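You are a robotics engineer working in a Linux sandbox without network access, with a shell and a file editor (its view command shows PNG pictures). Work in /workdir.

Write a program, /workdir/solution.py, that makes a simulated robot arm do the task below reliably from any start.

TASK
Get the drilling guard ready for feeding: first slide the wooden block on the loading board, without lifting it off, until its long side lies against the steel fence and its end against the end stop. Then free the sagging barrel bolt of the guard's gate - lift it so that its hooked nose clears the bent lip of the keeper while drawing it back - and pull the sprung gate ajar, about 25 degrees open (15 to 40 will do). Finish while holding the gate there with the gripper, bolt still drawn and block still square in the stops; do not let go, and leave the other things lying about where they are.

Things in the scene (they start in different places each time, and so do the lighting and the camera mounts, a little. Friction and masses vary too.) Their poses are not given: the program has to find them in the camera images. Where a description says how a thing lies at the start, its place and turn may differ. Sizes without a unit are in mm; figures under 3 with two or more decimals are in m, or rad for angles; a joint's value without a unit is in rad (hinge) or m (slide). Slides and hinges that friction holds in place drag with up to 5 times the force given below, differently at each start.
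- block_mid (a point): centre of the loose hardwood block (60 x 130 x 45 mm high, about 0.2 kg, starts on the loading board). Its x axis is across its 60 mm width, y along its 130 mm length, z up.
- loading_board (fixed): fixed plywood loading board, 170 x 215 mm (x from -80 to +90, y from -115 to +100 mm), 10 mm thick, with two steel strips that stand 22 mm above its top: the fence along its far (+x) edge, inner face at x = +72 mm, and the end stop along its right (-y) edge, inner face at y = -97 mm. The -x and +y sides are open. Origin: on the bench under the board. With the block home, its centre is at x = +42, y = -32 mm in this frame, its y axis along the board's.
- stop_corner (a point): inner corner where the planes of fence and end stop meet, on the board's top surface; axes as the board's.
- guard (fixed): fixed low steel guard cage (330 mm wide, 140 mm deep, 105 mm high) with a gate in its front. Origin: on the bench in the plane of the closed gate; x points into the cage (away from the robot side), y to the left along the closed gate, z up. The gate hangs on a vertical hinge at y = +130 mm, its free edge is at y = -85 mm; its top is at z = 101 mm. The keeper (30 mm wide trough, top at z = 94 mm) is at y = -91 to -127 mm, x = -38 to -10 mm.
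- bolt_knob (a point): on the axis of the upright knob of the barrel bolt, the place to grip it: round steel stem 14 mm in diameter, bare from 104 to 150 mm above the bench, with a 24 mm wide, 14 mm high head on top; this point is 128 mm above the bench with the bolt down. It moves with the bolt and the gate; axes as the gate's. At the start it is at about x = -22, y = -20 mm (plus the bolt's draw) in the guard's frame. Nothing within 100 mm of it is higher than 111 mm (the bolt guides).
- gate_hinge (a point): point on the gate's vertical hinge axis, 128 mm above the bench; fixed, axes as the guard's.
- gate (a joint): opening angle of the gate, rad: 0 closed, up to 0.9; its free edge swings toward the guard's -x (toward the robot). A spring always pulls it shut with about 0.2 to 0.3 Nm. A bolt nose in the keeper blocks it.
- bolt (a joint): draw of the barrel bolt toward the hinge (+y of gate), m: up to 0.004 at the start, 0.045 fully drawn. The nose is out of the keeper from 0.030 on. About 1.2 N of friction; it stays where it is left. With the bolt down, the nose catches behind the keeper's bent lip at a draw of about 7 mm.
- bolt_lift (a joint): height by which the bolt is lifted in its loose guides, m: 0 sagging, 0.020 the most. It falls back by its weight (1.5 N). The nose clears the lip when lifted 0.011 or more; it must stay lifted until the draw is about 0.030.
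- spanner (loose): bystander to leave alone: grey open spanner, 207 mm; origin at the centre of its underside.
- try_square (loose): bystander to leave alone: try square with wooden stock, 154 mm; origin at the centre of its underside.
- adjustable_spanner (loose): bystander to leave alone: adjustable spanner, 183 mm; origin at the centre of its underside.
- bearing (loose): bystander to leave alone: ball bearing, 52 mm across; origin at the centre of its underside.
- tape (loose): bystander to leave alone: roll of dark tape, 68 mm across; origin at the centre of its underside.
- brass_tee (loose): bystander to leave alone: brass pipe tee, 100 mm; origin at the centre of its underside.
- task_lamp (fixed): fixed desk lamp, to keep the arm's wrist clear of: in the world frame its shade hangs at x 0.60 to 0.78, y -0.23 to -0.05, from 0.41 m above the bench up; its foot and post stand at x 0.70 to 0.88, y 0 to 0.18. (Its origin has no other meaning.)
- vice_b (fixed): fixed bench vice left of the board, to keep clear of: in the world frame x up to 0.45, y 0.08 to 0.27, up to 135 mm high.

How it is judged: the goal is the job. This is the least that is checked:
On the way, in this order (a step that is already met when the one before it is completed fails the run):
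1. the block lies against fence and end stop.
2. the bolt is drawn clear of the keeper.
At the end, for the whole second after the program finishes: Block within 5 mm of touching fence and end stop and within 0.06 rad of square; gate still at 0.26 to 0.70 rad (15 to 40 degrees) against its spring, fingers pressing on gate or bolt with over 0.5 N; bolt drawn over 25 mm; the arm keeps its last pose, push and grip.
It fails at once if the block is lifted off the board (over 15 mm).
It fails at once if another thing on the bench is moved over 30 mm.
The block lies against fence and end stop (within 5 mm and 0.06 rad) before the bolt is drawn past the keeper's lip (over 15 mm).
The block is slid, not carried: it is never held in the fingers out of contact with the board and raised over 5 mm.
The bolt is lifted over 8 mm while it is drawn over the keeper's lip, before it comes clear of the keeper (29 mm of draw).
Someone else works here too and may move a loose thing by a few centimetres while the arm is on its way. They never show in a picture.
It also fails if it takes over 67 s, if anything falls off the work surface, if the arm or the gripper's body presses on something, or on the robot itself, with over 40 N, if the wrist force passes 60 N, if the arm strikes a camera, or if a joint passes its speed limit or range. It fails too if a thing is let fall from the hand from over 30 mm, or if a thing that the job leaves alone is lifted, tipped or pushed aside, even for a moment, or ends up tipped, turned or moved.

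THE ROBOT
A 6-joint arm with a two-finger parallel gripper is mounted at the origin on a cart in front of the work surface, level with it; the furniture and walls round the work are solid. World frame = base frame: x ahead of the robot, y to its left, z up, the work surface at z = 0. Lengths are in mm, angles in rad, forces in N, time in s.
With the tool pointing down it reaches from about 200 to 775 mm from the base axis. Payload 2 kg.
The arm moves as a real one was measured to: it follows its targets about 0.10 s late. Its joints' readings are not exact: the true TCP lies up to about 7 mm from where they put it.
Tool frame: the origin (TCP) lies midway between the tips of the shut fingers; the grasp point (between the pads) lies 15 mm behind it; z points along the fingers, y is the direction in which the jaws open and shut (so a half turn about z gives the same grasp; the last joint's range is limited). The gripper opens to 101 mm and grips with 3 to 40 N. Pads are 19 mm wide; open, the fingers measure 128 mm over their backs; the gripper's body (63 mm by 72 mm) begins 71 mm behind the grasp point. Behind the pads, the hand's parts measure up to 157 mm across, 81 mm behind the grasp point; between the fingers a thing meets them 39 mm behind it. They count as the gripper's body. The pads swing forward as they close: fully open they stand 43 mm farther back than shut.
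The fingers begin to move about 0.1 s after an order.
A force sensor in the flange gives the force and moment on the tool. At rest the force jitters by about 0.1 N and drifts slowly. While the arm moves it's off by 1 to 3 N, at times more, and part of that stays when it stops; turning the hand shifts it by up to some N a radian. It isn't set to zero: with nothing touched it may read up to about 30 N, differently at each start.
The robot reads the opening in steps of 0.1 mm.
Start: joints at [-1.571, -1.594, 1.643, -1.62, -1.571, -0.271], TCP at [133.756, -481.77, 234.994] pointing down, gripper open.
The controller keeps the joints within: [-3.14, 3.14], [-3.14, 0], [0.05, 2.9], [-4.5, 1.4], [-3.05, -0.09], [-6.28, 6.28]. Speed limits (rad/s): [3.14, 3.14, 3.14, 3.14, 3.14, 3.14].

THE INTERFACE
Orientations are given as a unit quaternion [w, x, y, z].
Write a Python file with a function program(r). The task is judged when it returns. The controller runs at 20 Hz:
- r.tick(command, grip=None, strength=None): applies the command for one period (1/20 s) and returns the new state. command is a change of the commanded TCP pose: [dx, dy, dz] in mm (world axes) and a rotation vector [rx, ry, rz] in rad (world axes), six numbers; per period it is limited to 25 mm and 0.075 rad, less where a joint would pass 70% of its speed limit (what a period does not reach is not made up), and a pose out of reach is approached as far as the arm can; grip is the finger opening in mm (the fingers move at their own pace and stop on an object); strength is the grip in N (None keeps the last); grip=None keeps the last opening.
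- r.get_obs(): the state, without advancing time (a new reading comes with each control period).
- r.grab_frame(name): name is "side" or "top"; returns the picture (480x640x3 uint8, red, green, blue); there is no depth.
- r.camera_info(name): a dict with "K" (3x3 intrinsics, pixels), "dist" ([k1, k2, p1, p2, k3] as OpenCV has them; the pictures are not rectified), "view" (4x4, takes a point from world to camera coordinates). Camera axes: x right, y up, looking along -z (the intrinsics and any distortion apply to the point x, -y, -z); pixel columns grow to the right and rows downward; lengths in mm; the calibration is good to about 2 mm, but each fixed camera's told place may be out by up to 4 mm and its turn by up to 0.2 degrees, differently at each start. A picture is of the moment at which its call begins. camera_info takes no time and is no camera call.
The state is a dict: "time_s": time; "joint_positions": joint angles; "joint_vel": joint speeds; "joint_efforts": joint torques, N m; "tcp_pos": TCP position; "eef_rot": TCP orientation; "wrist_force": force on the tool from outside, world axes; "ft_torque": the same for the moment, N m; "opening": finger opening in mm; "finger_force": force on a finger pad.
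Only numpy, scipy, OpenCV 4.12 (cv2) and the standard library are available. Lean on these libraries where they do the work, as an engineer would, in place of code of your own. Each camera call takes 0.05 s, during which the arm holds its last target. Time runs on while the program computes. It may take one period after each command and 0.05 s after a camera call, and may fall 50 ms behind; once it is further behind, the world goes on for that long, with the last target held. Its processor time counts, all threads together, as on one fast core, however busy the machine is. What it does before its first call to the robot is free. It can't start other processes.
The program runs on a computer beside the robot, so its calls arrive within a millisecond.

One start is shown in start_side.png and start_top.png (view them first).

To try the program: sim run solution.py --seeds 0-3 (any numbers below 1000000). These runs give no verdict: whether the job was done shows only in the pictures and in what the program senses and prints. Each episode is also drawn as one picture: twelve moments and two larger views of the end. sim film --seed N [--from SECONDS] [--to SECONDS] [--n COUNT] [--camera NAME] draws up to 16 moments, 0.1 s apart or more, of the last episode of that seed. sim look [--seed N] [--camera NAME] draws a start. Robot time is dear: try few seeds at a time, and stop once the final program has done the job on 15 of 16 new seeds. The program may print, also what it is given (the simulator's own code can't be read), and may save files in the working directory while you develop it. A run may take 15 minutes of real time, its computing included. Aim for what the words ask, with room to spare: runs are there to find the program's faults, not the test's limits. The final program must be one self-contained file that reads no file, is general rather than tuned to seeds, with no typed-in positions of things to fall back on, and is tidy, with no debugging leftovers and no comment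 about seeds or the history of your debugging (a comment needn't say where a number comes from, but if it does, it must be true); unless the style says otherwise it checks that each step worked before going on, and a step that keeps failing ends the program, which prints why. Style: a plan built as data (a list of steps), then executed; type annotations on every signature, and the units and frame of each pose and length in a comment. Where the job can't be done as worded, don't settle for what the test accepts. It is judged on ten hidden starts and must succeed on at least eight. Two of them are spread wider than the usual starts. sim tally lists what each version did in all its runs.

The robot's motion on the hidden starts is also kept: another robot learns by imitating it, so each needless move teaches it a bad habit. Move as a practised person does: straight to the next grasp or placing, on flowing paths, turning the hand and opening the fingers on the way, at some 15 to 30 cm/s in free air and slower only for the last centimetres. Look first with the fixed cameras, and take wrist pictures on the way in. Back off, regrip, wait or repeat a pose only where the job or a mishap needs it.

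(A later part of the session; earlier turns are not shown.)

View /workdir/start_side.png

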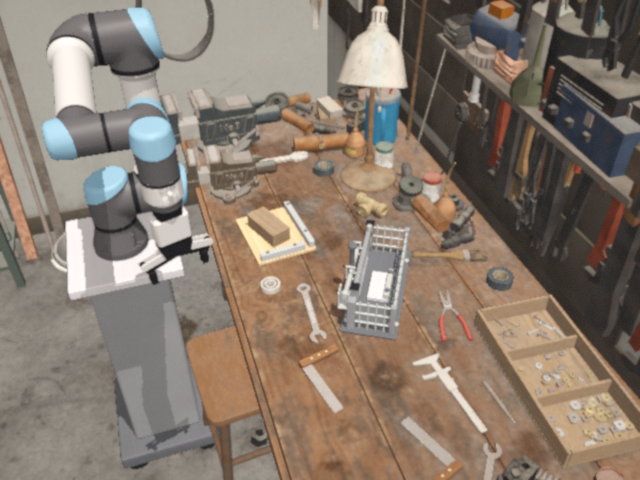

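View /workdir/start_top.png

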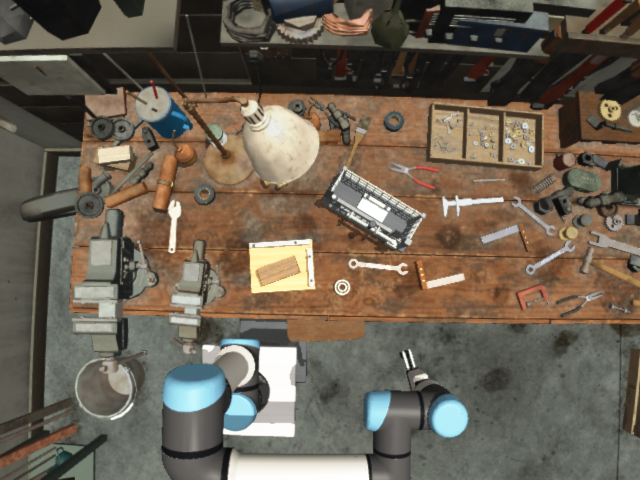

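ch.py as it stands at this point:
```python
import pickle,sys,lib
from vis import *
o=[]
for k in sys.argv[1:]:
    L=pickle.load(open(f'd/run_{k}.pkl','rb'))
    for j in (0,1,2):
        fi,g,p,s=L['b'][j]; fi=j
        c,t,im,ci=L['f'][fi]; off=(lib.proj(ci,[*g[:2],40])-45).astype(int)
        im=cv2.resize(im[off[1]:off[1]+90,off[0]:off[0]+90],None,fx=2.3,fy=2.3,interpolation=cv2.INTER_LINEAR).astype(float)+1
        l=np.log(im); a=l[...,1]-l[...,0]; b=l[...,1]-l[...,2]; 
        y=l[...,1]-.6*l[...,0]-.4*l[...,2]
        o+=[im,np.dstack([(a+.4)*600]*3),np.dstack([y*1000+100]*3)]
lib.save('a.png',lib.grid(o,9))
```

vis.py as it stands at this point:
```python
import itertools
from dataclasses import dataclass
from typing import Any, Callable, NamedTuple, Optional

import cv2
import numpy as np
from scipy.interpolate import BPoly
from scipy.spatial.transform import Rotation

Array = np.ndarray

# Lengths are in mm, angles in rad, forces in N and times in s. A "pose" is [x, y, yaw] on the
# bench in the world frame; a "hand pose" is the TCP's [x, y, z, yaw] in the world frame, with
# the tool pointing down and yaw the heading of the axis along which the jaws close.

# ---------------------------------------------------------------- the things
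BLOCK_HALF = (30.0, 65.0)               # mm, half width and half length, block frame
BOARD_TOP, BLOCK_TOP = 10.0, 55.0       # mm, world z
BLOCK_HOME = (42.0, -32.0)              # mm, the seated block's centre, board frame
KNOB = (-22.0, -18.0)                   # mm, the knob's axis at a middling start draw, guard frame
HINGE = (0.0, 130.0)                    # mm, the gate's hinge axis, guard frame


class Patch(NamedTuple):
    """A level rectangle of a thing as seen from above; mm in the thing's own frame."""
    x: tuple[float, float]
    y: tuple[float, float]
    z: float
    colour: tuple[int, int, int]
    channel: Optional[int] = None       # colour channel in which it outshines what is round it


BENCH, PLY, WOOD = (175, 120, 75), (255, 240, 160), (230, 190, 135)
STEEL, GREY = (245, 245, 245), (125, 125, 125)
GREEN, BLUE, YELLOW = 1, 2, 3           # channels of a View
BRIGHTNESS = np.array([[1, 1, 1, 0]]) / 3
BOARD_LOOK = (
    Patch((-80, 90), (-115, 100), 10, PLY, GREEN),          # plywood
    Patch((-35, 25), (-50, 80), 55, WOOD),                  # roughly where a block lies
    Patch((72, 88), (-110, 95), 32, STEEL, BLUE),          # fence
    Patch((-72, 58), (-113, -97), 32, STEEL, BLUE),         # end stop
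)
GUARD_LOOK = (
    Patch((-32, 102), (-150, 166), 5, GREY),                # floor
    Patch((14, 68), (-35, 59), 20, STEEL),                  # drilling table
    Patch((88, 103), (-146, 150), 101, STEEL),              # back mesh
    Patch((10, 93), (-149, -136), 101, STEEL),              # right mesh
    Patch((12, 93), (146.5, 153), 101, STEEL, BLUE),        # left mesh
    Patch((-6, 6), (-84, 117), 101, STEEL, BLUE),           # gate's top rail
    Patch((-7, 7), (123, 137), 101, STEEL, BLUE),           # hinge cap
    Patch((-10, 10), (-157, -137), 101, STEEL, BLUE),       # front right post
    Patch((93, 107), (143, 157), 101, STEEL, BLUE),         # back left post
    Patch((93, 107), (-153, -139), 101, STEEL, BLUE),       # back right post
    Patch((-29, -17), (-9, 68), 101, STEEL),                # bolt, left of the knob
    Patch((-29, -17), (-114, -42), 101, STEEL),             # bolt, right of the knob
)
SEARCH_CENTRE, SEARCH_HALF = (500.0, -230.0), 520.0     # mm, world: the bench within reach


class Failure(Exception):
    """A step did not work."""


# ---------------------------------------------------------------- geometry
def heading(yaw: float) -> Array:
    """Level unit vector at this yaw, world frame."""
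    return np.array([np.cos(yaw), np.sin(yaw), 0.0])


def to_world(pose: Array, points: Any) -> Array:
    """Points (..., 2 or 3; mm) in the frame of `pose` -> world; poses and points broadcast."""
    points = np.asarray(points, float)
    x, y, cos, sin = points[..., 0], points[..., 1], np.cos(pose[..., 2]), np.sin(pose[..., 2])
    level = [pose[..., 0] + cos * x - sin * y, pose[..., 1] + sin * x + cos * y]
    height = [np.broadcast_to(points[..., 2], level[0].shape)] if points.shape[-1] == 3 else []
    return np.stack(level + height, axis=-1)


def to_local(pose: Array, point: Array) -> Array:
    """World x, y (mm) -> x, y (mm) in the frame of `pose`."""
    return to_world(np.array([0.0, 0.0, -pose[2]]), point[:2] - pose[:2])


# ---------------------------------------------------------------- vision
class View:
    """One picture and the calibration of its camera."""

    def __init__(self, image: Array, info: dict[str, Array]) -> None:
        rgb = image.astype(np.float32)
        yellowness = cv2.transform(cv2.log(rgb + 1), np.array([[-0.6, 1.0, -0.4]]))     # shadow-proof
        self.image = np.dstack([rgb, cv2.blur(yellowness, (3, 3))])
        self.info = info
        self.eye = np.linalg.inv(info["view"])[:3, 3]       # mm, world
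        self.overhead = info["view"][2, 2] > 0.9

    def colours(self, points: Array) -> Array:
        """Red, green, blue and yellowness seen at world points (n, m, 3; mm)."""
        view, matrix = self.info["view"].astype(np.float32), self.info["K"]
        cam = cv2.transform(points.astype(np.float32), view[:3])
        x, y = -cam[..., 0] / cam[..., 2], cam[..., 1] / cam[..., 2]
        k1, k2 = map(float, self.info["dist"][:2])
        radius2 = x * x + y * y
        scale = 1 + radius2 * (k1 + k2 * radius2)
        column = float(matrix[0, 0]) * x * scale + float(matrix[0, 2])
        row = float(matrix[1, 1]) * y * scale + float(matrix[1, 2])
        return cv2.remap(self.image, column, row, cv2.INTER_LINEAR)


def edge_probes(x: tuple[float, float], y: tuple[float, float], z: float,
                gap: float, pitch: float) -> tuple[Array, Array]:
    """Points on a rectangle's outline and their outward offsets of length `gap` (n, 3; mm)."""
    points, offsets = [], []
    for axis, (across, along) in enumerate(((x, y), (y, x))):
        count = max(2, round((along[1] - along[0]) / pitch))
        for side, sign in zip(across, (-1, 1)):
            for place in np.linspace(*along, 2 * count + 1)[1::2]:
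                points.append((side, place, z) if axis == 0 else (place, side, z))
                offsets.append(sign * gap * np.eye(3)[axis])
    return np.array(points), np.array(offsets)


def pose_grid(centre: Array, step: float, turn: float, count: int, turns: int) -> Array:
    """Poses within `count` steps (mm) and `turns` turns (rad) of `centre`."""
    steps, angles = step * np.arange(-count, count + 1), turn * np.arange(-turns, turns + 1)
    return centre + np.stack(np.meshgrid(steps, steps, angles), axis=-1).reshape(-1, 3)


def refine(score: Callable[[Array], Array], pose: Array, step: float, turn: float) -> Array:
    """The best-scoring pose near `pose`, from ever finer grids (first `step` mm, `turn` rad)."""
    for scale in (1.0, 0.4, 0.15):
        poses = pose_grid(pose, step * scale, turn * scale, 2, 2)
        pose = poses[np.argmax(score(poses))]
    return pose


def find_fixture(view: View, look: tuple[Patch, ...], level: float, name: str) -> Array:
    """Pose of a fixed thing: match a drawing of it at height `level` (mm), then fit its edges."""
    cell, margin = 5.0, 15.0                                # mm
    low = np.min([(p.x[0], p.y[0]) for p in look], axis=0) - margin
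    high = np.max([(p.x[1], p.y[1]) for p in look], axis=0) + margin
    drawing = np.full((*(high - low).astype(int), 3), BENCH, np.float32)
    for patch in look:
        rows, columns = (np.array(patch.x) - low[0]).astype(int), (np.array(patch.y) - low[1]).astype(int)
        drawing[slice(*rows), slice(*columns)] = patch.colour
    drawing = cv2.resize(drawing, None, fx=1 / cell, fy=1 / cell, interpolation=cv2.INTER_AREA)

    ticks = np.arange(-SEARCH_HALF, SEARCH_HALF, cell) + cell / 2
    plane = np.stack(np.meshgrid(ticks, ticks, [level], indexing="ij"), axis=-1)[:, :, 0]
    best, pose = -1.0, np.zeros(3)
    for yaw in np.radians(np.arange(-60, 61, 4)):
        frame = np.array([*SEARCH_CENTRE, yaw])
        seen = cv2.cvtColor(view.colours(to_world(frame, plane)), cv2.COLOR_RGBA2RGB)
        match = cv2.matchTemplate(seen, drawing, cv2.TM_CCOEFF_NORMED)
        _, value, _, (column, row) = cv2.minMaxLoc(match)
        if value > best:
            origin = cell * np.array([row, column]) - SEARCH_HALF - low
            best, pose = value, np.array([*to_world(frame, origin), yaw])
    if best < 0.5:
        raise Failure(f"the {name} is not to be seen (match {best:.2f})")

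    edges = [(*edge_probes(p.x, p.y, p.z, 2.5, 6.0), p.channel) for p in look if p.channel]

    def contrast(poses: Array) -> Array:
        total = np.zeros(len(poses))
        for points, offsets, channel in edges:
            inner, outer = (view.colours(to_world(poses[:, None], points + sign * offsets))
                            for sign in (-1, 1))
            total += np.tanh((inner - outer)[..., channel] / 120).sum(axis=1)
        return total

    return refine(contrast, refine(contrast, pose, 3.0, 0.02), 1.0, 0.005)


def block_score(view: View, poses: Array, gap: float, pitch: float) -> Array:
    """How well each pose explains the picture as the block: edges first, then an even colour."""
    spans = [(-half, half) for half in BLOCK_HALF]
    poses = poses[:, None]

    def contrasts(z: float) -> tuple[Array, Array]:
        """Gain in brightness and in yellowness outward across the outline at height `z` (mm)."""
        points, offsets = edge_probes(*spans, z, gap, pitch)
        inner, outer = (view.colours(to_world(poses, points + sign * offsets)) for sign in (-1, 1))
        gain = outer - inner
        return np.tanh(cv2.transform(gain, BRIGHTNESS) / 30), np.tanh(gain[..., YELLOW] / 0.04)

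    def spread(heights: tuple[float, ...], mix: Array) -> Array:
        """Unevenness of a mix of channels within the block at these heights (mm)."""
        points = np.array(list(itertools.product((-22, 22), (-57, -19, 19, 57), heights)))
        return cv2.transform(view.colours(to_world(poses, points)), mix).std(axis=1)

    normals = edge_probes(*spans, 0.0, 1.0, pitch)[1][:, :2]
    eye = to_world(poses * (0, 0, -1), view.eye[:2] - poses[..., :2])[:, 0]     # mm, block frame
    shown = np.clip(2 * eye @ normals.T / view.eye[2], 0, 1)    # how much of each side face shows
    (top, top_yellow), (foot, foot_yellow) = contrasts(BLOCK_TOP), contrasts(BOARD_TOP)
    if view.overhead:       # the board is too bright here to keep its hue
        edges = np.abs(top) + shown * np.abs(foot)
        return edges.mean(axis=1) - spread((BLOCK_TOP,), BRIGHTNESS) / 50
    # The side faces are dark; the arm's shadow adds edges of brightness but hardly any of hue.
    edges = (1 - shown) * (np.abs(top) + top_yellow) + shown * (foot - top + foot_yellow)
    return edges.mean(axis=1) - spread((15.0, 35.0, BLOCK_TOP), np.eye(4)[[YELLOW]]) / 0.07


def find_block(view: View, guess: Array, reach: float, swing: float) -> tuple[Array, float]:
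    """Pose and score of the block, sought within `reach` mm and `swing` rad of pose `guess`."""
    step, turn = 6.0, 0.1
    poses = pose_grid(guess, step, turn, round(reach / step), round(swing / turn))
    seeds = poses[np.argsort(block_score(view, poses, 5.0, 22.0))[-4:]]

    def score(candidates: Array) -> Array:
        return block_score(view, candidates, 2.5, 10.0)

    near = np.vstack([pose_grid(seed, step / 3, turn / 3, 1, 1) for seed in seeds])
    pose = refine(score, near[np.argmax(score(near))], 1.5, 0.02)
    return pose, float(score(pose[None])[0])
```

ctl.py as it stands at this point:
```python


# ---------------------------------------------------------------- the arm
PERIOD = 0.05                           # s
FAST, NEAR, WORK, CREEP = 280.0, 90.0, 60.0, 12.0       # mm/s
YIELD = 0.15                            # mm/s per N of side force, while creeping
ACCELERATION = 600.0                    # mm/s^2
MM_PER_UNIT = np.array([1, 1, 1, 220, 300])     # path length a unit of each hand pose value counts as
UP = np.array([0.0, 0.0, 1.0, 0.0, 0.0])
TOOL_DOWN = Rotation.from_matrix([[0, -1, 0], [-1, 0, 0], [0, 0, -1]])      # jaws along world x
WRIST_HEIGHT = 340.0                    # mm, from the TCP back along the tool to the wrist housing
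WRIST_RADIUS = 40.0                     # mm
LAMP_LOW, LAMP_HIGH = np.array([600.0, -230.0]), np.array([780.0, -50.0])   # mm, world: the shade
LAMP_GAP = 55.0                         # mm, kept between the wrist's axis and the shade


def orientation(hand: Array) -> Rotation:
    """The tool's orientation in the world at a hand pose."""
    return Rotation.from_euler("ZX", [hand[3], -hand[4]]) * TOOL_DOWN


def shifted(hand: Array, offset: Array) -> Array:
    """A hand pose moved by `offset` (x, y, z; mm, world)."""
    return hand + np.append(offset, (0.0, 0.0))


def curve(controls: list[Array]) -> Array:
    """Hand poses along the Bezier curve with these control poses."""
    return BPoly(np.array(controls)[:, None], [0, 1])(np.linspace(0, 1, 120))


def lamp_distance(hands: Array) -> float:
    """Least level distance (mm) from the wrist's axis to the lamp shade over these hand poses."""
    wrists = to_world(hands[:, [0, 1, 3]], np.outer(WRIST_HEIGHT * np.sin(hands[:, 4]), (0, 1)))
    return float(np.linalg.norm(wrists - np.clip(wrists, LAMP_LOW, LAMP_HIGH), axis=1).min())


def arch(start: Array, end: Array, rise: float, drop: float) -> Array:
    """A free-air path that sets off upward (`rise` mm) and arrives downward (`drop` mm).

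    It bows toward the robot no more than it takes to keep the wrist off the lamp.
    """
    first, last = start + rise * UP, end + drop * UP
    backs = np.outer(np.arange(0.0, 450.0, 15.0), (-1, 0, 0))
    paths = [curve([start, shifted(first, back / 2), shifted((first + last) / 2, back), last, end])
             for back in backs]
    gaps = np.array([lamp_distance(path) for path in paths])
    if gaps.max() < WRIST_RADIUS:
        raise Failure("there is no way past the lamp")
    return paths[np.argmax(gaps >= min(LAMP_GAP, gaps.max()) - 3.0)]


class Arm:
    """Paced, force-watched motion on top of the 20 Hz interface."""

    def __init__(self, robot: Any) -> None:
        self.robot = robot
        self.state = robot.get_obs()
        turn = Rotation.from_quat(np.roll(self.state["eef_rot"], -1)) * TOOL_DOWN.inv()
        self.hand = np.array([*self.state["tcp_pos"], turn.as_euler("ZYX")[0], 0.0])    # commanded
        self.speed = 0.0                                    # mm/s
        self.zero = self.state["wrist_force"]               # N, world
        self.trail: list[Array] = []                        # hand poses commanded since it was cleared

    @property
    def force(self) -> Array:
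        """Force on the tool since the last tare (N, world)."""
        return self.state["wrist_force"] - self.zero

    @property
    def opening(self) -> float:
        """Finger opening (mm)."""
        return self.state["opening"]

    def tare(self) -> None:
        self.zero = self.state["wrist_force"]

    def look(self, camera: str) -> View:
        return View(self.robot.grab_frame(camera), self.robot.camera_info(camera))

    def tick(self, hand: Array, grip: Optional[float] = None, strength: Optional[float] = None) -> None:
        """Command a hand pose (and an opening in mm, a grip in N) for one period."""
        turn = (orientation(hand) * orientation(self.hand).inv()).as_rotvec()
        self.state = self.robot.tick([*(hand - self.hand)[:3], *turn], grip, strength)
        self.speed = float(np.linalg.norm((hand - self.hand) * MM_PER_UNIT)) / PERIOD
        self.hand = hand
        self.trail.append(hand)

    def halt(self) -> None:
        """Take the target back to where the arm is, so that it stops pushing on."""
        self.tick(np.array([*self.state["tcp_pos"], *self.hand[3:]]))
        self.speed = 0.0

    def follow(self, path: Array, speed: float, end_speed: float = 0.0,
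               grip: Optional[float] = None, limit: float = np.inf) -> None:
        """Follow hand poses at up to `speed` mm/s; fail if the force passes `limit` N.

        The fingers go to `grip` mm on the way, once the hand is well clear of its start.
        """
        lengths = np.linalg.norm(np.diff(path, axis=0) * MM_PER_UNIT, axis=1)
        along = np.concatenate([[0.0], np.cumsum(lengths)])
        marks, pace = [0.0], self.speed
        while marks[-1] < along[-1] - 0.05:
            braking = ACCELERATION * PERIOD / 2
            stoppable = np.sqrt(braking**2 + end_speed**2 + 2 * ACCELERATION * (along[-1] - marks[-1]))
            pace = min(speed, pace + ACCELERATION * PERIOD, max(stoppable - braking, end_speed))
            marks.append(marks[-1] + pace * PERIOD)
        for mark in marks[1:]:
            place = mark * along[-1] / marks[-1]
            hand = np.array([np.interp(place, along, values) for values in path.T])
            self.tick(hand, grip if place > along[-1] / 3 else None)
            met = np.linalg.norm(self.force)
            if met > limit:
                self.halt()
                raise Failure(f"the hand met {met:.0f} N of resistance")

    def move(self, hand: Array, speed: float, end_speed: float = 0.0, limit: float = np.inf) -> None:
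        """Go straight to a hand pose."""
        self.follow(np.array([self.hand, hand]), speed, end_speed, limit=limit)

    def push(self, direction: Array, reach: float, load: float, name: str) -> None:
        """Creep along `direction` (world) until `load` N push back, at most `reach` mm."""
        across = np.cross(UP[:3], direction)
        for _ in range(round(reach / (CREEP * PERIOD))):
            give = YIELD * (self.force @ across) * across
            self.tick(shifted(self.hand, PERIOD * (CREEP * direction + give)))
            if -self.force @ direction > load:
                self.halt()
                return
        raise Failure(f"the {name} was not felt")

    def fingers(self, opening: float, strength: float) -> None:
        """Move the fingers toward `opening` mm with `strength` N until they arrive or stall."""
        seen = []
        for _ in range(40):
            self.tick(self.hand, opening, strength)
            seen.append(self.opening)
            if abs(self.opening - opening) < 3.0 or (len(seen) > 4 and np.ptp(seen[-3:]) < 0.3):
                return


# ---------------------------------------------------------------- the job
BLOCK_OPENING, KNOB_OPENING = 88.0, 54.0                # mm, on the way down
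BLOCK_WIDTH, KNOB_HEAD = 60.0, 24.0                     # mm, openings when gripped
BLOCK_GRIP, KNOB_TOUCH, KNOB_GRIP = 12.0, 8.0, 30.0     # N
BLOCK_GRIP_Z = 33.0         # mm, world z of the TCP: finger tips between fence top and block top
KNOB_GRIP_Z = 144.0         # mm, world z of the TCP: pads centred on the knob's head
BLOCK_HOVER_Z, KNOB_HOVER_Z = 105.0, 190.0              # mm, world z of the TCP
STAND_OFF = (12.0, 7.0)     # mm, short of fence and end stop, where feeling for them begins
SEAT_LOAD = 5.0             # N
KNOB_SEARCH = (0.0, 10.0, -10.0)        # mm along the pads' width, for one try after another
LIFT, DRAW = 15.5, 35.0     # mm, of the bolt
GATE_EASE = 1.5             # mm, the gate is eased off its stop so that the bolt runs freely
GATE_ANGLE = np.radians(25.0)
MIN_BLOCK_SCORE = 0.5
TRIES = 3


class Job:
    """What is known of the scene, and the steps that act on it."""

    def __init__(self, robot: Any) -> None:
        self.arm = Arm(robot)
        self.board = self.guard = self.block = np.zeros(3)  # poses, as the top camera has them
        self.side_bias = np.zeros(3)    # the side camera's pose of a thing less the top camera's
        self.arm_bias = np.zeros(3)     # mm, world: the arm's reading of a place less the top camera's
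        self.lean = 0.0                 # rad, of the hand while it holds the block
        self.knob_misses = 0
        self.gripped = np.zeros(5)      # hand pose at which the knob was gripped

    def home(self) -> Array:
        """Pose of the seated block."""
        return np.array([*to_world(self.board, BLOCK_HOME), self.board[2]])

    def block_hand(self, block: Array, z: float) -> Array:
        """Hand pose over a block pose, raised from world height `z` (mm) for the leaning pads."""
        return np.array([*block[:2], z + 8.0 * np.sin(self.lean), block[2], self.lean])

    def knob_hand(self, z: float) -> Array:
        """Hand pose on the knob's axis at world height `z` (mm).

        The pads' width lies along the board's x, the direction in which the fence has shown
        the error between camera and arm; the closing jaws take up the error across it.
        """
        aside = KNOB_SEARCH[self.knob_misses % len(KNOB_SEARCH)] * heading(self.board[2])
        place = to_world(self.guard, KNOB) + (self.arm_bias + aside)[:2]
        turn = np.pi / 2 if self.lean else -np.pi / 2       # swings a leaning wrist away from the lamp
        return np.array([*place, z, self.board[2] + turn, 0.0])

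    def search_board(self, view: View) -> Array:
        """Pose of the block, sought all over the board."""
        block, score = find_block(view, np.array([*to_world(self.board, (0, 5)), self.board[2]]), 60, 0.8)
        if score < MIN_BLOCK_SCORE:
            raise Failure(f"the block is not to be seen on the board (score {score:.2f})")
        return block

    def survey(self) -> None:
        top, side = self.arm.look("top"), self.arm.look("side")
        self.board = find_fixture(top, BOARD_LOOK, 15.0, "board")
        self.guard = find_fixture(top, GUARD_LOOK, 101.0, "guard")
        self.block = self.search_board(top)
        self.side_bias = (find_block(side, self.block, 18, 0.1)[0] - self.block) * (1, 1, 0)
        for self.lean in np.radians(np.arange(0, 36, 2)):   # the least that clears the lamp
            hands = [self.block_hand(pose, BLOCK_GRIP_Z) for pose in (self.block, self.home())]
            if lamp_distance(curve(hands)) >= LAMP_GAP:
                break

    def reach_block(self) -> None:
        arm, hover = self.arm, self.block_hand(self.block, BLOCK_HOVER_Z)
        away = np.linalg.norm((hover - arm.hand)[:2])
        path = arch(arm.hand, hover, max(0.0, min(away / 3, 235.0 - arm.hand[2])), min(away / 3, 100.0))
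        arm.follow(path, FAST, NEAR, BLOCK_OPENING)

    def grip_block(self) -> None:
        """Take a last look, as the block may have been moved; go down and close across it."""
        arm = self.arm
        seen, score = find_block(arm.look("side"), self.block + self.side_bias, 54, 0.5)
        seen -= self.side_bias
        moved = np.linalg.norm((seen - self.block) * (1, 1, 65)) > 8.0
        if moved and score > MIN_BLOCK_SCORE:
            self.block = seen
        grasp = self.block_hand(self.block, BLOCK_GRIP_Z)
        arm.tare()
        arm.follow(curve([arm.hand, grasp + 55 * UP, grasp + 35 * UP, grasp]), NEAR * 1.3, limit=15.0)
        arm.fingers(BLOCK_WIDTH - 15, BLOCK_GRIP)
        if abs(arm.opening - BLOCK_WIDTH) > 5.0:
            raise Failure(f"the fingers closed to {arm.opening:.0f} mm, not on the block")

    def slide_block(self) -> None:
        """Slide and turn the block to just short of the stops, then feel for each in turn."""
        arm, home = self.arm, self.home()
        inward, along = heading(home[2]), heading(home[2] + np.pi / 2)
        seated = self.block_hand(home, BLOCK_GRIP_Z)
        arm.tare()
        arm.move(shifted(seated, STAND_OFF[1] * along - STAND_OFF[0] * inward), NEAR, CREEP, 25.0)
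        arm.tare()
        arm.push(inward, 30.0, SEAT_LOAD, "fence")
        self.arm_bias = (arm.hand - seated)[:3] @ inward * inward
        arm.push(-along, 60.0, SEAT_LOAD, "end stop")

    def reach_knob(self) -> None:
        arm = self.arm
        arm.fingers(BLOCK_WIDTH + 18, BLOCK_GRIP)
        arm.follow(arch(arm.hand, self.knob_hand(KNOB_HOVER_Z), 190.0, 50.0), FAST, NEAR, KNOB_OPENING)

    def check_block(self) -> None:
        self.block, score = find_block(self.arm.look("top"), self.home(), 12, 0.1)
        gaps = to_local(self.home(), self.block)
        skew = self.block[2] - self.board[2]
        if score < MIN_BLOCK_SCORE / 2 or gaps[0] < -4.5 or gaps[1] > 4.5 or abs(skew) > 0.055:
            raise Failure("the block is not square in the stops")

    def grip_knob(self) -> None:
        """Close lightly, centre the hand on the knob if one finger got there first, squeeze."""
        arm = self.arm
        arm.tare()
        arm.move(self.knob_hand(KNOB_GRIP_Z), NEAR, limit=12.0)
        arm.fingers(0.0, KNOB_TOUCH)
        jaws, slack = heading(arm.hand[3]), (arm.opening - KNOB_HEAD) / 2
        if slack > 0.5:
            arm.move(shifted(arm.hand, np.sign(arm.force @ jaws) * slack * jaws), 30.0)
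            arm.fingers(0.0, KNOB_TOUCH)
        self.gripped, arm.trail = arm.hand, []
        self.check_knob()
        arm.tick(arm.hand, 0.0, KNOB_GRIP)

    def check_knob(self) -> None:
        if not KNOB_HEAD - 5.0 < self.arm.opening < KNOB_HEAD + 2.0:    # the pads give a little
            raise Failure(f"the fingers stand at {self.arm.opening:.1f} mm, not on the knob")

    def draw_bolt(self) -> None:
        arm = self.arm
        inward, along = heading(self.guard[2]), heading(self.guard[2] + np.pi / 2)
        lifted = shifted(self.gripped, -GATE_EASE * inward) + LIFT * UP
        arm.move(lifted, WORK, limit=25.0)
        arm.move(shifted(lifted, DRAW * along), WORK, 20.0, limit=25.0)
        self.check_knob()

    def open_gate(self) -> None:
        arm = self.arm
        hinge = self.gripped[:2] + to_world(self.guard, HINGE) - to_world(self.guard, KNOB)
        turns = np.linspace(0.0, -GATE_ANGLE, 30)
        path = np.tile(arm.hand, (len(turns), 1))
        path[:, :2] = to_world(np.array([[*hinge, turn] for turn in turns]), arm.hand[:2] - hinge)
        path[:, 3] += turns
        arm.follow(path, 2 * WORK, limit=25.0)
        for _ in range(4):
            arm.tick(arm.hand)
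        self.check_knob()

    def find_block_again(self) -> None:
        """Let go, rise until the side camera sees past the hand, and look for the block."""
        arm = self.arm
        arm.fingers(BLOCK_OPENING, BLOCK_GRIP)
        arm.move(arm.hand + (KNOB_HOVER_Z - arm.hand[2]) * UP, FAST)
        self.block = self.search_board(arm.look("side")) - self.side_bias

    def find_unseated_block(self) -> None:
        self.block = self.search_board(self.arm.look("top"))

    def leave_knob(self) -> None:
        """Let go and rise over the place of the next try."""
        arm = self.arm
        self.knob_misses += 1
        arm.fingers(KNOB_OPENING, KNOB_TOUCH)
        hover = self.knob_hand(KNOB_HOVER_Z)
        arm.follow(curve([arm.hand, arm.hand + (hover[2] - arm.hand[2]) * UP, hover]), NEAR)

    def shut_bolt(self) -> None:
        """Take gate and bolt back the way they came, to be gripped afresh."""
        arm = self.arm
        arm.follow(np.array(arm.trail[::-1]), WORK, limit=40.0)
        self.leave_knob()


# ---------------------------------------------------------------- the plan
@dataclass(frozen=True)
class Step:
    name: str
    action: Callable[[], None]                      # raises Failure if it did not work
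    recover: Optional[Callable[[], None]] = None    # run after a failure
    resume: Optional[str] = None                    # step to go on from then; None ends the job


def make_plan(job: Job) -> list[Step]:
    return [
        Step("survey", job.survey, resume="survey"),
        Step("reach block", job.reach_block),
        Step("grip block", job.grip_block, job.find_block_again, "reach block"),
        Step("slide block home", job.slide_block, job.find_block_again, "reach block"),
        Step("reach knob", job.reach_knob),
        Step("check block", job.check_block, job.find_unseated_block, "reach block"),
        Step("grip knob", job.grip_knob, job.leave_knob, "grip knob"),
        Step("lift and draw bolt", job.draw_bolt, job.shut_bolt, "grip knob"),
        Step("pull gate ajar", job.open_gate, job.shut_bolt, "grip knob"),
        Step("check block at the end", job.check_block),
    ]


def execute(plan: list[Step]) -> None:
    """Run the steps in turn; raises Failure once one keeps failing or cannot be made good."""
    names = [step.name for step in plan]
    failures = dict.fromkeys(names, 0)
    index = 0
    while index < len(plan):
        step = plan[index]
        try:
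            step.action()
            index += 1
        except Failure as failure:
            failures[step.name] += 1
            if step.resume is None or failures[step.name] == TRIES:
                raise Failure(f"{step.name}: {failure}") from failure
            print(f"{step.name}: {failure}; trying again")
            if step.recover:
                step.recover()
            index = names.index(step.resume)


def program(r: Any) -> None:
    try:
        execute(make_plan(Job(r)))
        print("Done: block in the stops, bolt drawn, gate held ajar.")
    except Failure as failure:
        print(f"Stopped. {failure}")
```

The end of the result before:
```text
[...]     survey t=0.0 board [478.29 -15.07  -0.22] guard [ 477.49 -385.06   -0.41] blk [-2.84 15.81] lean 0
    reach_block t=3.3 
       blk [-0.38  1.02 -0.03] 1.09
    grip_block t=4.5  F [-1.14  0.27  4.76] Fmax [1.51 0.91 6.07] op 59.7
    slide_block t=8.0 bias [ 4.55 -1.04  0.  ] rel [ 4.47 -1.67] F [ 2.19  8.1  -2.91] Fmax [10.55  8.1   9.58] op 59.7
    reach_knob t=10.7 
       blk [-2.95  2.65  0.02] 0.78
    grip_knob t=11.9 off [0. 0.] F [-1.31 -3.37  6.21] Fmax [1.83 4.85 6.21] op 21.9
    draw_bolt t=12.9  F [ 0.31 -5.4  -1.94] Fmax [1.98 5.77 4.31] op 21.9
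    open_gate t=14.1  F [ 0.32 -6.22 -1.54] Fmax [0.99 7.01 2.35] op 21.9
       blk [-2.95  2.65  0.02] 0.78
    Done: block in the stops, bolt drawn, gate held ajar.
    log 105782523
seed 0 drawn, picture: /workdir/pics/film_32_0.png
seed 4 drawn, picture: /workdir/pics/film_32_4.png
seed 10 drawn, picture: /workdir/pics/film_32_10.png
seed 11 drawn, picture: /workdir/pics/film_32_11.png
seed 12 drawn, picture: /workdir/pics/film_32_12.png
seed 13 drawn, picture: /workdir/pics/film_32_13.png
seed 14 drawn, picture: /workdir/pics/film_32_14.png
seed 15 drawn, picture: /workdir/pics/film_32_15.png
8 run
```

```bash
cd /workdir; cat > fr2.py <<'E'
import pickle,sys,lib
from vis import *
o=[]
for k in sys.argv[1:]:
    L=pickle.load(open(f'd/run_{k}.pkl','rb'))
    fi,g,p,s=L['b'][-1]; c,t,im,ci=L['f'][fi]
    a=lib.ortho(im,ci,g,(-55,65),(-100,90),55,.32).clip(0,255).astype(np.uint8).copy()
    b=a.copy()
    f=lambda x,y:(int((90-y)/.32),int((65-x)/.32))
    for x in(-30,30):
        for y in(-65,65): cv2.drawMarker(a,f(x,y),(0,0,255),0,14)
    cv2.putText(a,f'{k} {to_local(g,p).round(1)} {p[2]-g[2]:.3f}',(5,15),0,.5,(255,0,0)); o.append(a)
lib.save('a.png',lib.grid(o,3))
E
python3 fr2.py 105841810 106170839 111851822 101747338 103444625 104332639 108023044 105782523 101940701
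```

View /workdir/a.png

View /workdir/pics/film_32_12.png

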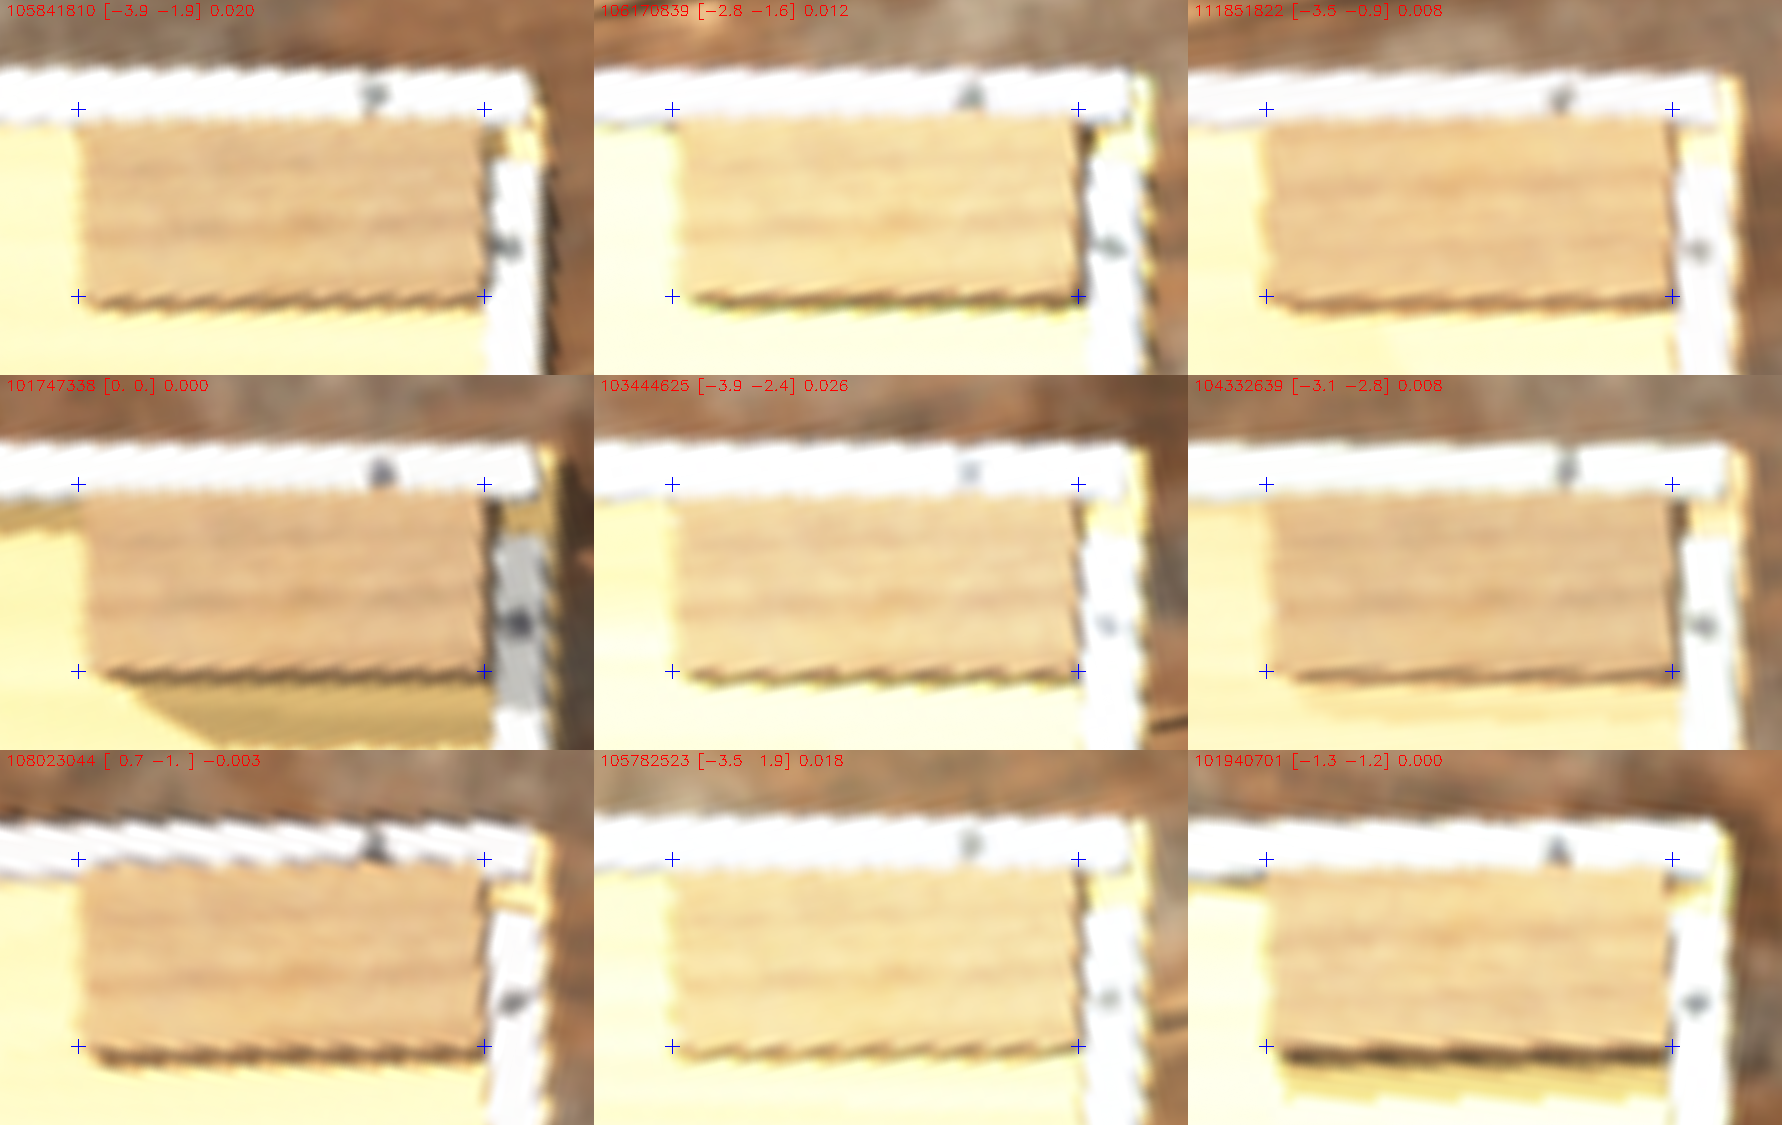

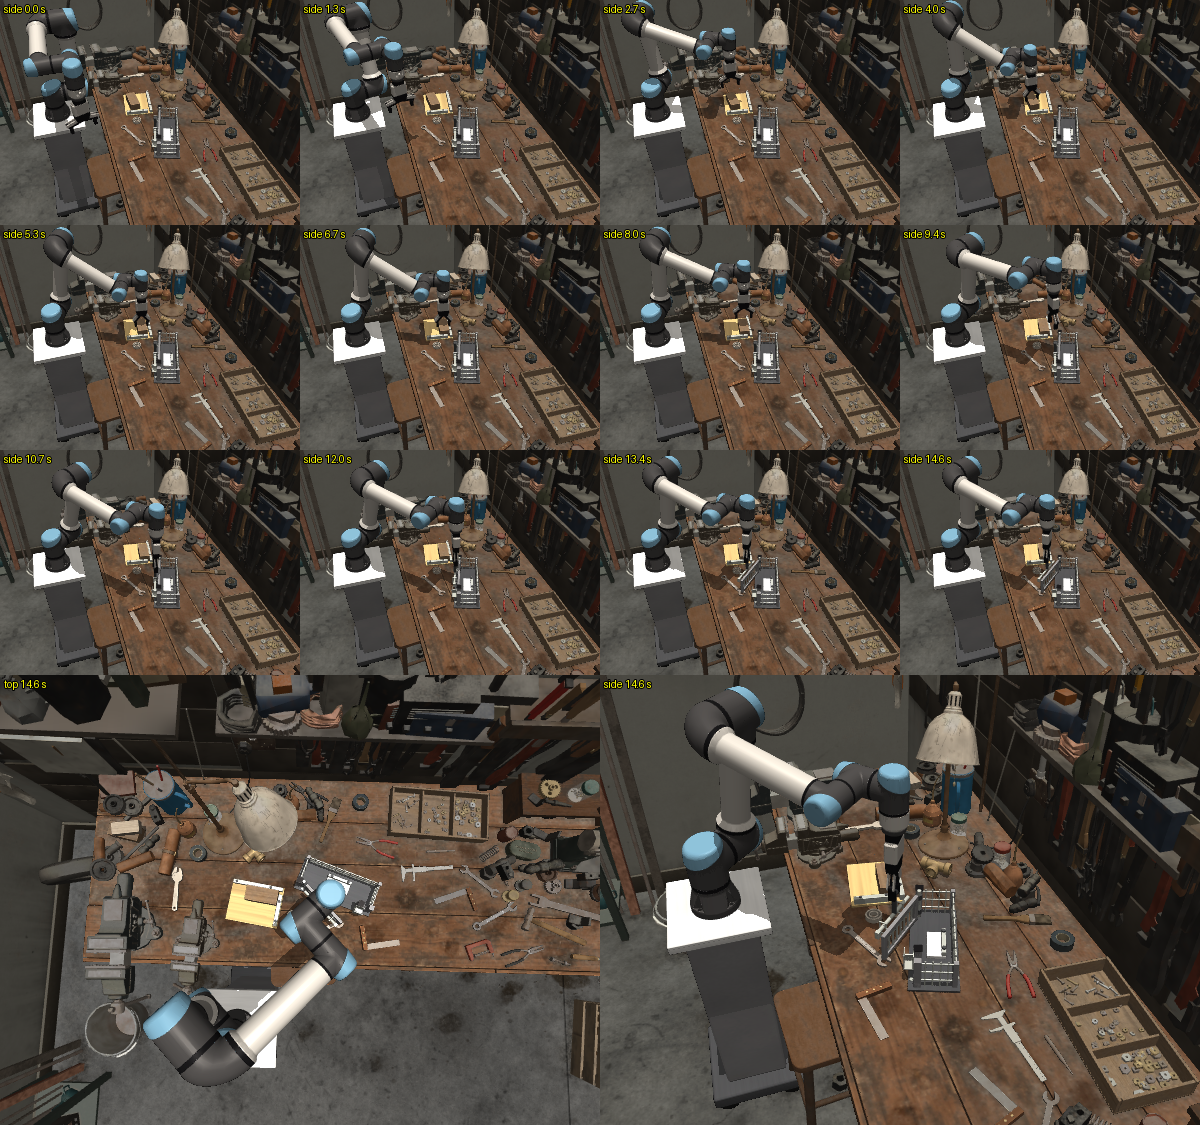

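```bash
cd /workdir; cat > kp.py <<'E'

def program(r):
    np.set_printoptions(precision=2,suppress=True)
    j=Job(r); a=j.arm
    j.survey();j.reach_block();j.grip_block();j.slide_block();j.reach_knob()
    h=j.knob_hand(KNOB_GRIP_Z); out=[]
    a.move(h,NEAR)
    for yaw,ax in((h[3],heading(j.board[2]+np.pi/2)),(j.board[2],heading(j.board[2]))):
        g=h.copy();g[3]=yaw; a.follow(np.array([a.hand,g]),FAST)
        for _ in range(8): a.tick(g,48)
        a.tare()
        for w in np.arange(48,18,-1.):
            a.tick(g,w,5)
            if abs(a.force@ax)>.9 or a.state['finger_force']>1: break
        out.append(np.sign(a.force@ax)*(a.opening-23.5)/2)
        a.fingers(54,10)
    print('bias x',(j.arm_bias@heading(j.board[2])).round(1),'knob rel hand: jaw(y),pad(x)',np.array(out),'side',j.side_bias,'board',j.board,'guard',j.guard)
E
cat vis.py ctl.py kp.py > probe.py; sim run probe.py --seeds 1,3,4,6,9,11,14,16 | grep -v 'peaks\|printed\|drawn'
```

```text
seed 1: ran (16.85 s, 0.65 s of it while the program computed)
    bias x 3.5 knob rel hand: jaw(y),pad(x) [-8.31 -2.26] side [ 6.45 -6.9  -0.  ] board [457.53 -29.78   0.22] guard [ 484.8  -401.17    0.32]
seed 3: ran (17.68 s, 0.43 s of it while the program computed)
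    bias x 3.4 knob rel hand: jaw(y),pad(x) [ 0.79 -2.8 ] side [ 1.23 -1.77 -0.  ] board [512.58 -51.88   0.04] guard [ 486.14 -431.05   -0.38]
seed 4: ran (18.78 s, 0.43 s of it while the program computed)
    bias x 7.8 knob rel hand: jaw(y),pad(x) [-2.31 -1.28] side [0.67 0.08 0.  ] board [548.45   2.21  -0.22] guard [ 569.77 -426.88    0.26]
seed 6: ran (17.28 s, 0.48 s of it while the program computed)
    bias x 1.9 knob rel hand: jaw(y),pad(x) [-2.31 -2.31] side [ 4.38  6.6  -0.  ] board [ 543.23 -100.21   -0.06] guard [ 440.   -450.97    0.15]
seed 9: ran (16.72 s, 0.33 s of it while the program computed)
    bias x -3.5 knob rel hand: jaw(y),pad(x) [-4.82 -0.79] side [-13.1    5.62  -0.  ] board [491.02 -89.97   0.14] guard [ 562.05 -408.08    0.09]
seed 11: ran (18.6 s, 0.4 s of it while the program computed)
    bias x 9.1 knob rel hand: jaw(y),pad(x) [-0.29 -2.8 ] side [ 5.4   7.77 -0.  ] board [519.23  -2.09  -0.24] guard [ 574.94 -427.18    0.16]
seed 14: ran (17.08 s, 0.48 s of it while the program computed)
    bias x 3.5 knob rel hand: jaw(y),pad(x) [-6.29 -2.8 ] side [ 0.38 -3.47 -0.  ] board [496.54  -8.27   0.18] guard [ 418.91 -442.28   -0.08]
seed 16: ran (17.42 s, 0.52 s of it while the program computed)
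    bias x 4.3 knob rel hand: jaw(y),pad(x) [ 0.09 -0.84] side [ 0.9   0.72 -0.  ] board [ 501.13 -110.24   -0.07] guard [ 549.06 -435.78   -0.34]
8 run
```

```bash
cd /workdir; python3 - <<'E'
s=open('vis.py').read()+open('ctl.py').read()
def rep(a,b):
    global s
    assert s.count(a)==1,a
    s=s.replace(a,b)
s='''"""Slide the block into its stops, then lift and draw the guard's bolt and hold the gate ajar.

Lengths are in mm, angles in rad, forces in N and times in s.
A "pose" is [x, y, yaw] of a thing on the bench, in the world frame.
A "hand pose" is [x, y, z, yaw, lean] of the TCP, in the world frame: yaw is the heading of the
axis along which the jaws close, and lean tips the downward tool about that axis.
"""
'''+s
a=s.index('# Lengths are in mm');b=s.index('# ----')
s=s[:a]+s[b:]
rep("FAST, NEAR, WORK, CREEP = 280.0, 90.0, 60.0, 12.0 ","FAST, NEAR, WORK, CREEP = 280.0, 100.0, 60.0, 13.0")
rep('''

# ---------------------------------------------------------------- the job
''','''
    def close_centred(self, width: float, strength: float) -> None:
        """Close gently on a thing `width` mm wide; the finger that meets it first stays with it."""
        jaws, centre, felt = heading(self.hand[3]), self.hand, False
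        for count, order in enumerate(np.arange(self.opening, width - 10.0, -2.0)):
            if count <= 3:      # the arm is still coming to rest
                self.tare()
            elif not felt and abs(self.force @ jaws) > TOUCH:
                slack = max(0.0, self.opening - width) / 2
                centre, felt = shifted(self.hand, np.sign(self.force @ jaws) * slack * jaws), True
            self.tick(self.hand + np.clip(centre - self.hand, -1.5, 1.5), order, strength)


# ---------------------------------------------------------------- the job
''')
rep("YIELD = 0.15 ","TOUCH = 1.5                             # N, least force that counts as a finger touching\nYIELD = 0.15 ")
a=s.index('        """Close lightly, centre');b=s.index('    def check_knob')
s=s[:a]+'''        arm = self.arm
        arm.tare()
        arm.move(self.knob_hand(KNOB_GRIP_Z), NEAR, limit=12.0)
        arm.close_centred(KNOB_HEAD, KNOB_TOUCH)
        arm.tick(arm.hand, 0.0, KNOB_GRIP)
        self.check_knob()
        self.gripped, arm.trail = arm.hand, [arm.hand]

'''+s[b:]
rep("88.0, 54.0 ","88.0, 52.0 ")
rep("LIFT, DRAW = 15.5, 35.0 ","LIFT, DRAW = 15.5, 37.0 ")
rep("STAND_OFF = (12.0, 7.0) ","STAND_OFF = (10.0, 7.0) ")
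rep("NEAR * 1.3","1.2 * NEAR")
a=s.index('        self.block, score = find_block(self.arm.look("top"), self.home()');b=s.index('    def grip_knob')
s=s[:a]+'''        """See that the block is still where touch left it; glare makes this the coarser measure."""
        home = self.home()
        block, score = find_block(self.arm.look("top"), home, 18, 0.1)
        off = np.abs(to_local(home, block)).max()
        if score < MIN_BLOCK_SCORE / 2 or off > 7.0 or abs(block[2] - home[2]) > 0.06:
            raise Failure("the block is not square in the stops")

'''+s[b:]
rep('''        for self.lean in np.radians(np.arange(0, 36, 2)):   # the least that clears the lamp
            hands =''','''        self.choose_lean()

    def choose_lean(self) -> None:
        """Lean the hand to the left just enough for the wrist to clear the lamp while sliding."""
        for lean in np.radians(np.arange(0, 36, 2)):
            self.lean = lean
            hands =''')
rep('''        """Hand pose over a block pose, raised from world height `z` (mm) for the leaning pads."""''','''        """Hand pose over a block pose at world height `z` (mm), plus the dip of the leaning pads."""''')
rep('''        rows, columns = (np.array(patch.x) - low[0]).astype(int), (np.array(patch.y) - low[1]).astype(int)
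''','''        rows, columns = (np.array([patch.x, patch.y]) - low[:, None]).astype(int)
''')
rep('''    def survey(self) -> None:
''','''    def survey(self) -> None:
        """Find board, guard and block while the arm is still out of the pictures' way."""
''')
rep('''    def reach_block(self) -> None:
        arm, hover = self.arm, self.block_hand(self.block, BLOCK_HOVER_Z)
        away = np.linalg.norm((hover - arm.hand)[:2])
        path = arch(arm.hand, hover, max(0.0, min(away / 3, 235.0 - arm.hand[2])), min(away / 3, 100.0))
        arm.follow(path, FAST, NEAR, BLOCK_OPENING)
''','''    def reach_block(self) -> None:
        """Swing over the block, turning and opening the hand on the way."""
        arm, hover = self.arm, self.block_hand(self.block, BLOCK_HOVER_Z)
        away = np.linalg.norm((hover - arm.hand)[:2])       # mm
        rise = np.clip(TRAVEL_Z - arm.hand[2], 0.0, away / 3)
        arm.follow(arch(arm.hand, hover, rise, min(away / 3, 100.0)), FAST, NEAR, BLOCK_OPENING)
''')
rep("STAND_OFF = (","TRAVEL_Z = 230.0            # mm, world z of the TCP toward which it rises between places\nSTAND_OFF = (")
rep('''    def reach_knob(self) -> None:
        arm = self.arm
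        arm.fingers(BLOCK_WIDTH + 18, BLOCK_GRIP)
        arm.follow(arch(arm.hand, self.knob_hand(KNOB_HOVER_Z), 190.0, 50.0), FAST, NEAR, KNOB_OPENING)
''','''    def reach_knob(self) -> None:
        """Let go of the block and swing over the knob."""
        arm = self.arm
        arm.fingers(BLOCK_WIDTH + 20, BLOCK_GRIP)
        path = arch(arm.hand, self.knob_hand(KNOB_HOVER_Z), TRAVEL_Z - arm.hand[2], 50.0)
        arm.follow(path, FAST, NEAR, KNOB_OPENING)
''')
rep('''    def grip_knob(self) -> None:
''','''    def grip_knob(self) -> None:
        """Go down round the knob's head, which keeps the fingers well above the guard, and grip."""
''')
rep('''    def draw_bolt(self) -> None:
''','''    def draw_bolt(self) -> None:
        """Lift the nose over the keeper's lip and draw the bolt toward the hinge."""
''')
rep('''    def open_gate(self) -> None:
''','''    def open_gate(self) -> None:
        """Swing the hand about the hinge, and see that it holds the knob once at rest."""
''')
rep("to_world(self.guard, KNOB)\n        turns","to_world(self.guard, KNOB)  # mm, world\n        turns")
rep("self.knob_misses = 0\n","self.knob_misses = 0            # failed tries at the knob so far\n")
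rep("arm.follow(np.array(arm.trail[::-1]), WORK, limit=40.0)","arm.follow(np.array(arm.trail[::-1]), WORK, limit=45.0)")
open('solution.py','w').write(s)
E
awk 'length>105' solution.py
cat > inj1.py <<'E'

_s=Job.survey
def _sv(s):
    _s(s); s.block=s.block+np.array([-25,22,.15])
Job.survey=_sv
E
cat > inj2.py <<'E'

_g=Job.grip_block; _c=[0]
def _gb(s):
    global MIN_BLOCK_SCORE
    if not _c[0]:
        _c[0]=1; s.block=s.block+np.array([-28,15,0]); MIN_BLOCK_SCORE=9
        try: _g(s)
        finally: MIN_BLOCK_SCORE=.5
    else: _g(s)
Job.grip_block=_gb
_d=Job.draw_bolt
def _db(s):
    global LIFT
    LIFT=15.5 if s.knob_misses else 3.0
    _d(s)
Job.draw_bolt=_db
E
cat solution.py inj1.py dbg.py > dev.py; sim run dev.py --seeds 1,14; cat solution.py inj2.py dbg.py > dev.py; sim run dev.py --seeds 3
```

```text
        block, score = find_block(view, np.array([*to_world(self.board, (0, 5)), self.board[2]]), 60, 0.8)
seed 1: ran (14.94 s, 0.39 s of it while the program computed)
  peaks (forces smoothed over 0.04 s; joint_speed as a share of its limit): {'wrist_N': 14.03, 'joint_speed': 0.24}
  printed:
       blk [-1.6   2.5   0.14] 0.83
       blk [ 6.45 -6.9  -0.05] 1.53
    survey t=0.0 board [457.53 -29.78   0.22] guard [ 484.8  -401.17    0.32] blk [-20.5   34.79] lean 0
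    reach_block t=3.0 
       blk [ 25.1  -22.    -0.21] 1.4
    grip_block t=4.4  F [-0.94 -0.37  4.91] Fmax [1.52 1.33 6.58] op 59.8
    slide_block t=6.9 bias [2.26 0.51 0.  ] rel [ 2.31 -0.33] F [-0.8   6.45 -0.58] Fmax [6.41 6.45 4.66] op 59.7
    reach_knob t=9.7 
       blk [-1.27  0.77  0.02] 0.85
    grip_knob t=11.3 off [-0.   -8.06] F [-0.13  1.71  3.3 ] Fmax [0.96 2.7  3.3 ] op 22.0
    draw_bolt t=12.3  F [ 3.66 -1.69 -2.54] Fmax [3.73 2.66 3.37] op 22.0
    open_gate t=13.6  F [ 2.54 -1.14 -1.69] Fmax [4.24 2.02 2.49] op 22.0
       blk [-1.5   0.77  0.03] 0.85
    Done: block in the stops, bolt drawn, gate held ajar.
    log 99570429
seed 14: ran (15.49 s, 0.54 s of it while the program computed)
  peaks (forces smoothed over 0.04 s; joint_speed as a share of its limit): {'wrist_N': 14.33, 'joint_speed': 0.24}
  printed:
       blk [-2.6  -8.    0.14] 0.83
       blk [ 0.38 -3.47 -0.01] 1.18
    survey t=0.0 board [496.54  -8.27   0.18] guard [ 418.91 -442.28   -0.08] blk [-24.6   23.78] lean 0
    reach_block t=3.2 
       blk [ 25.77 -22.6   -0.18] 0.9
    grip_block t=4.7  F [ 0.03 -0.21  4.57] Fmax [3.24 1.04 5.85] op 59.7
    slide_block t=7.3 bias [3.   0.55 0.  ] rel [ 2.99 -2.06] F [-2.11  8.12  1.61] Fmax [8.14 8.12 6.89] op 59.7
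    reach_knob t=10.2 
       blk [-0.23 -0.88  0.03] 0.91
    grip_knob t=11.8 off [-0.   -6.04] F [-1.21  2.55  3.95] Fmax [1.76 2.82 3.95] op 22.0
    draw_bolt t=12.9  F [ 2.57 -3.21 -1.72] Fmax [2.57 4.78 2.87] op 22.0
    open_gate t=14.1  F [ 2.49 -5.27 -1.64] Fmax [2.96 5.94 2.22] op 22.0
       blk [ 0.   -0.88  0.02] 0.92
    Done: block in the stops, bolt drawn, gate held ajar.
    log 108023044
seed 1 drawn, picture: /workdir/pics/film_42_1.png
seed 14 drawn, picture: /workdir/pics/film_42_14.png
2 run
seed 3: ran (21.65 s, 0.25 s of it while the program computed)
  peaks (forces smoothed over 0.04 s; joint_speed as a share of its limit): {'wrist_N': 41.11, 'joint_speed': 0.41}
  printed:
       blk [-18.38 -11.4   -0.2 ] 0.77
       blk [ 1.23 -1.77 -0.04] 1.08
    survey t=0.0 board [512.58 -51.88   0.04] guard [ 486.14 -431.05   -0.38] blk [-18.86  -5.58] lean 12
    reach_block t=2.9 
       blk [ 28.6  -15.17   0.02] 0.94
    grip_block t=4.0  F [-7.43  7.87 29.68] Fmax [ 7.82  8.04 30.33] op 84.6
    grip block: the fingers closed to 85 mm, not on the block; trying again
       blk [-16.23 -14.23  -0.18] 1.06
    reach_block t=5.9 
       blk [ 0.    0.   -0.01] 0.97
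    grip_block t=7.1  F [0.02 0.71 5.76] Fmax [2.17 1.24 7.75] op 60.0
    slide_block t=10.0 bias [2.25 0.1  0.  ] rel [ 2.47 -4.11] F [-1.57 11.    0.89] Fmax [ 6.19 11.    7.04] op 59.8
    reach_knob t=12.8 
       blk [-4.   -1.78  0.  ] 0.89
    grip_knob t=14.3 off [0.   0.04] F [-1.27  1.    4.67] Fmax [1.27 2.14 4.67] op 22.1
    draw_bolt t=14.8  F [-11.08 -40.58  -9.33] Fmax [11.08 40.58  9.33] op 22.1
    lift and draw bolt: the hand met 35 N of resistance; trying again
    grip_knob t=18.0 off [0.   0.04] F [-1.21  1.39  3.55] Fmax [1.21 1.74 3.55] op 21.1
    draw_bolt t=19.1  F [ 1.4  -2.01 -1.95] Fmax [1.84 2.76 2.54] op 21.1
    open_gate t=20.3  F [ 2.61 -5.04 -1.55] Fmax [3.43 5.29 2.54] op 21.1
       blk [-4.   -1.78  0.  ] 0.88
    Done: block in the stops, bolt drawn, gate held ajar.
    log 103398480
seed 3 drawn, picture: /workdir/pics/film_43_3.png
1 run
```

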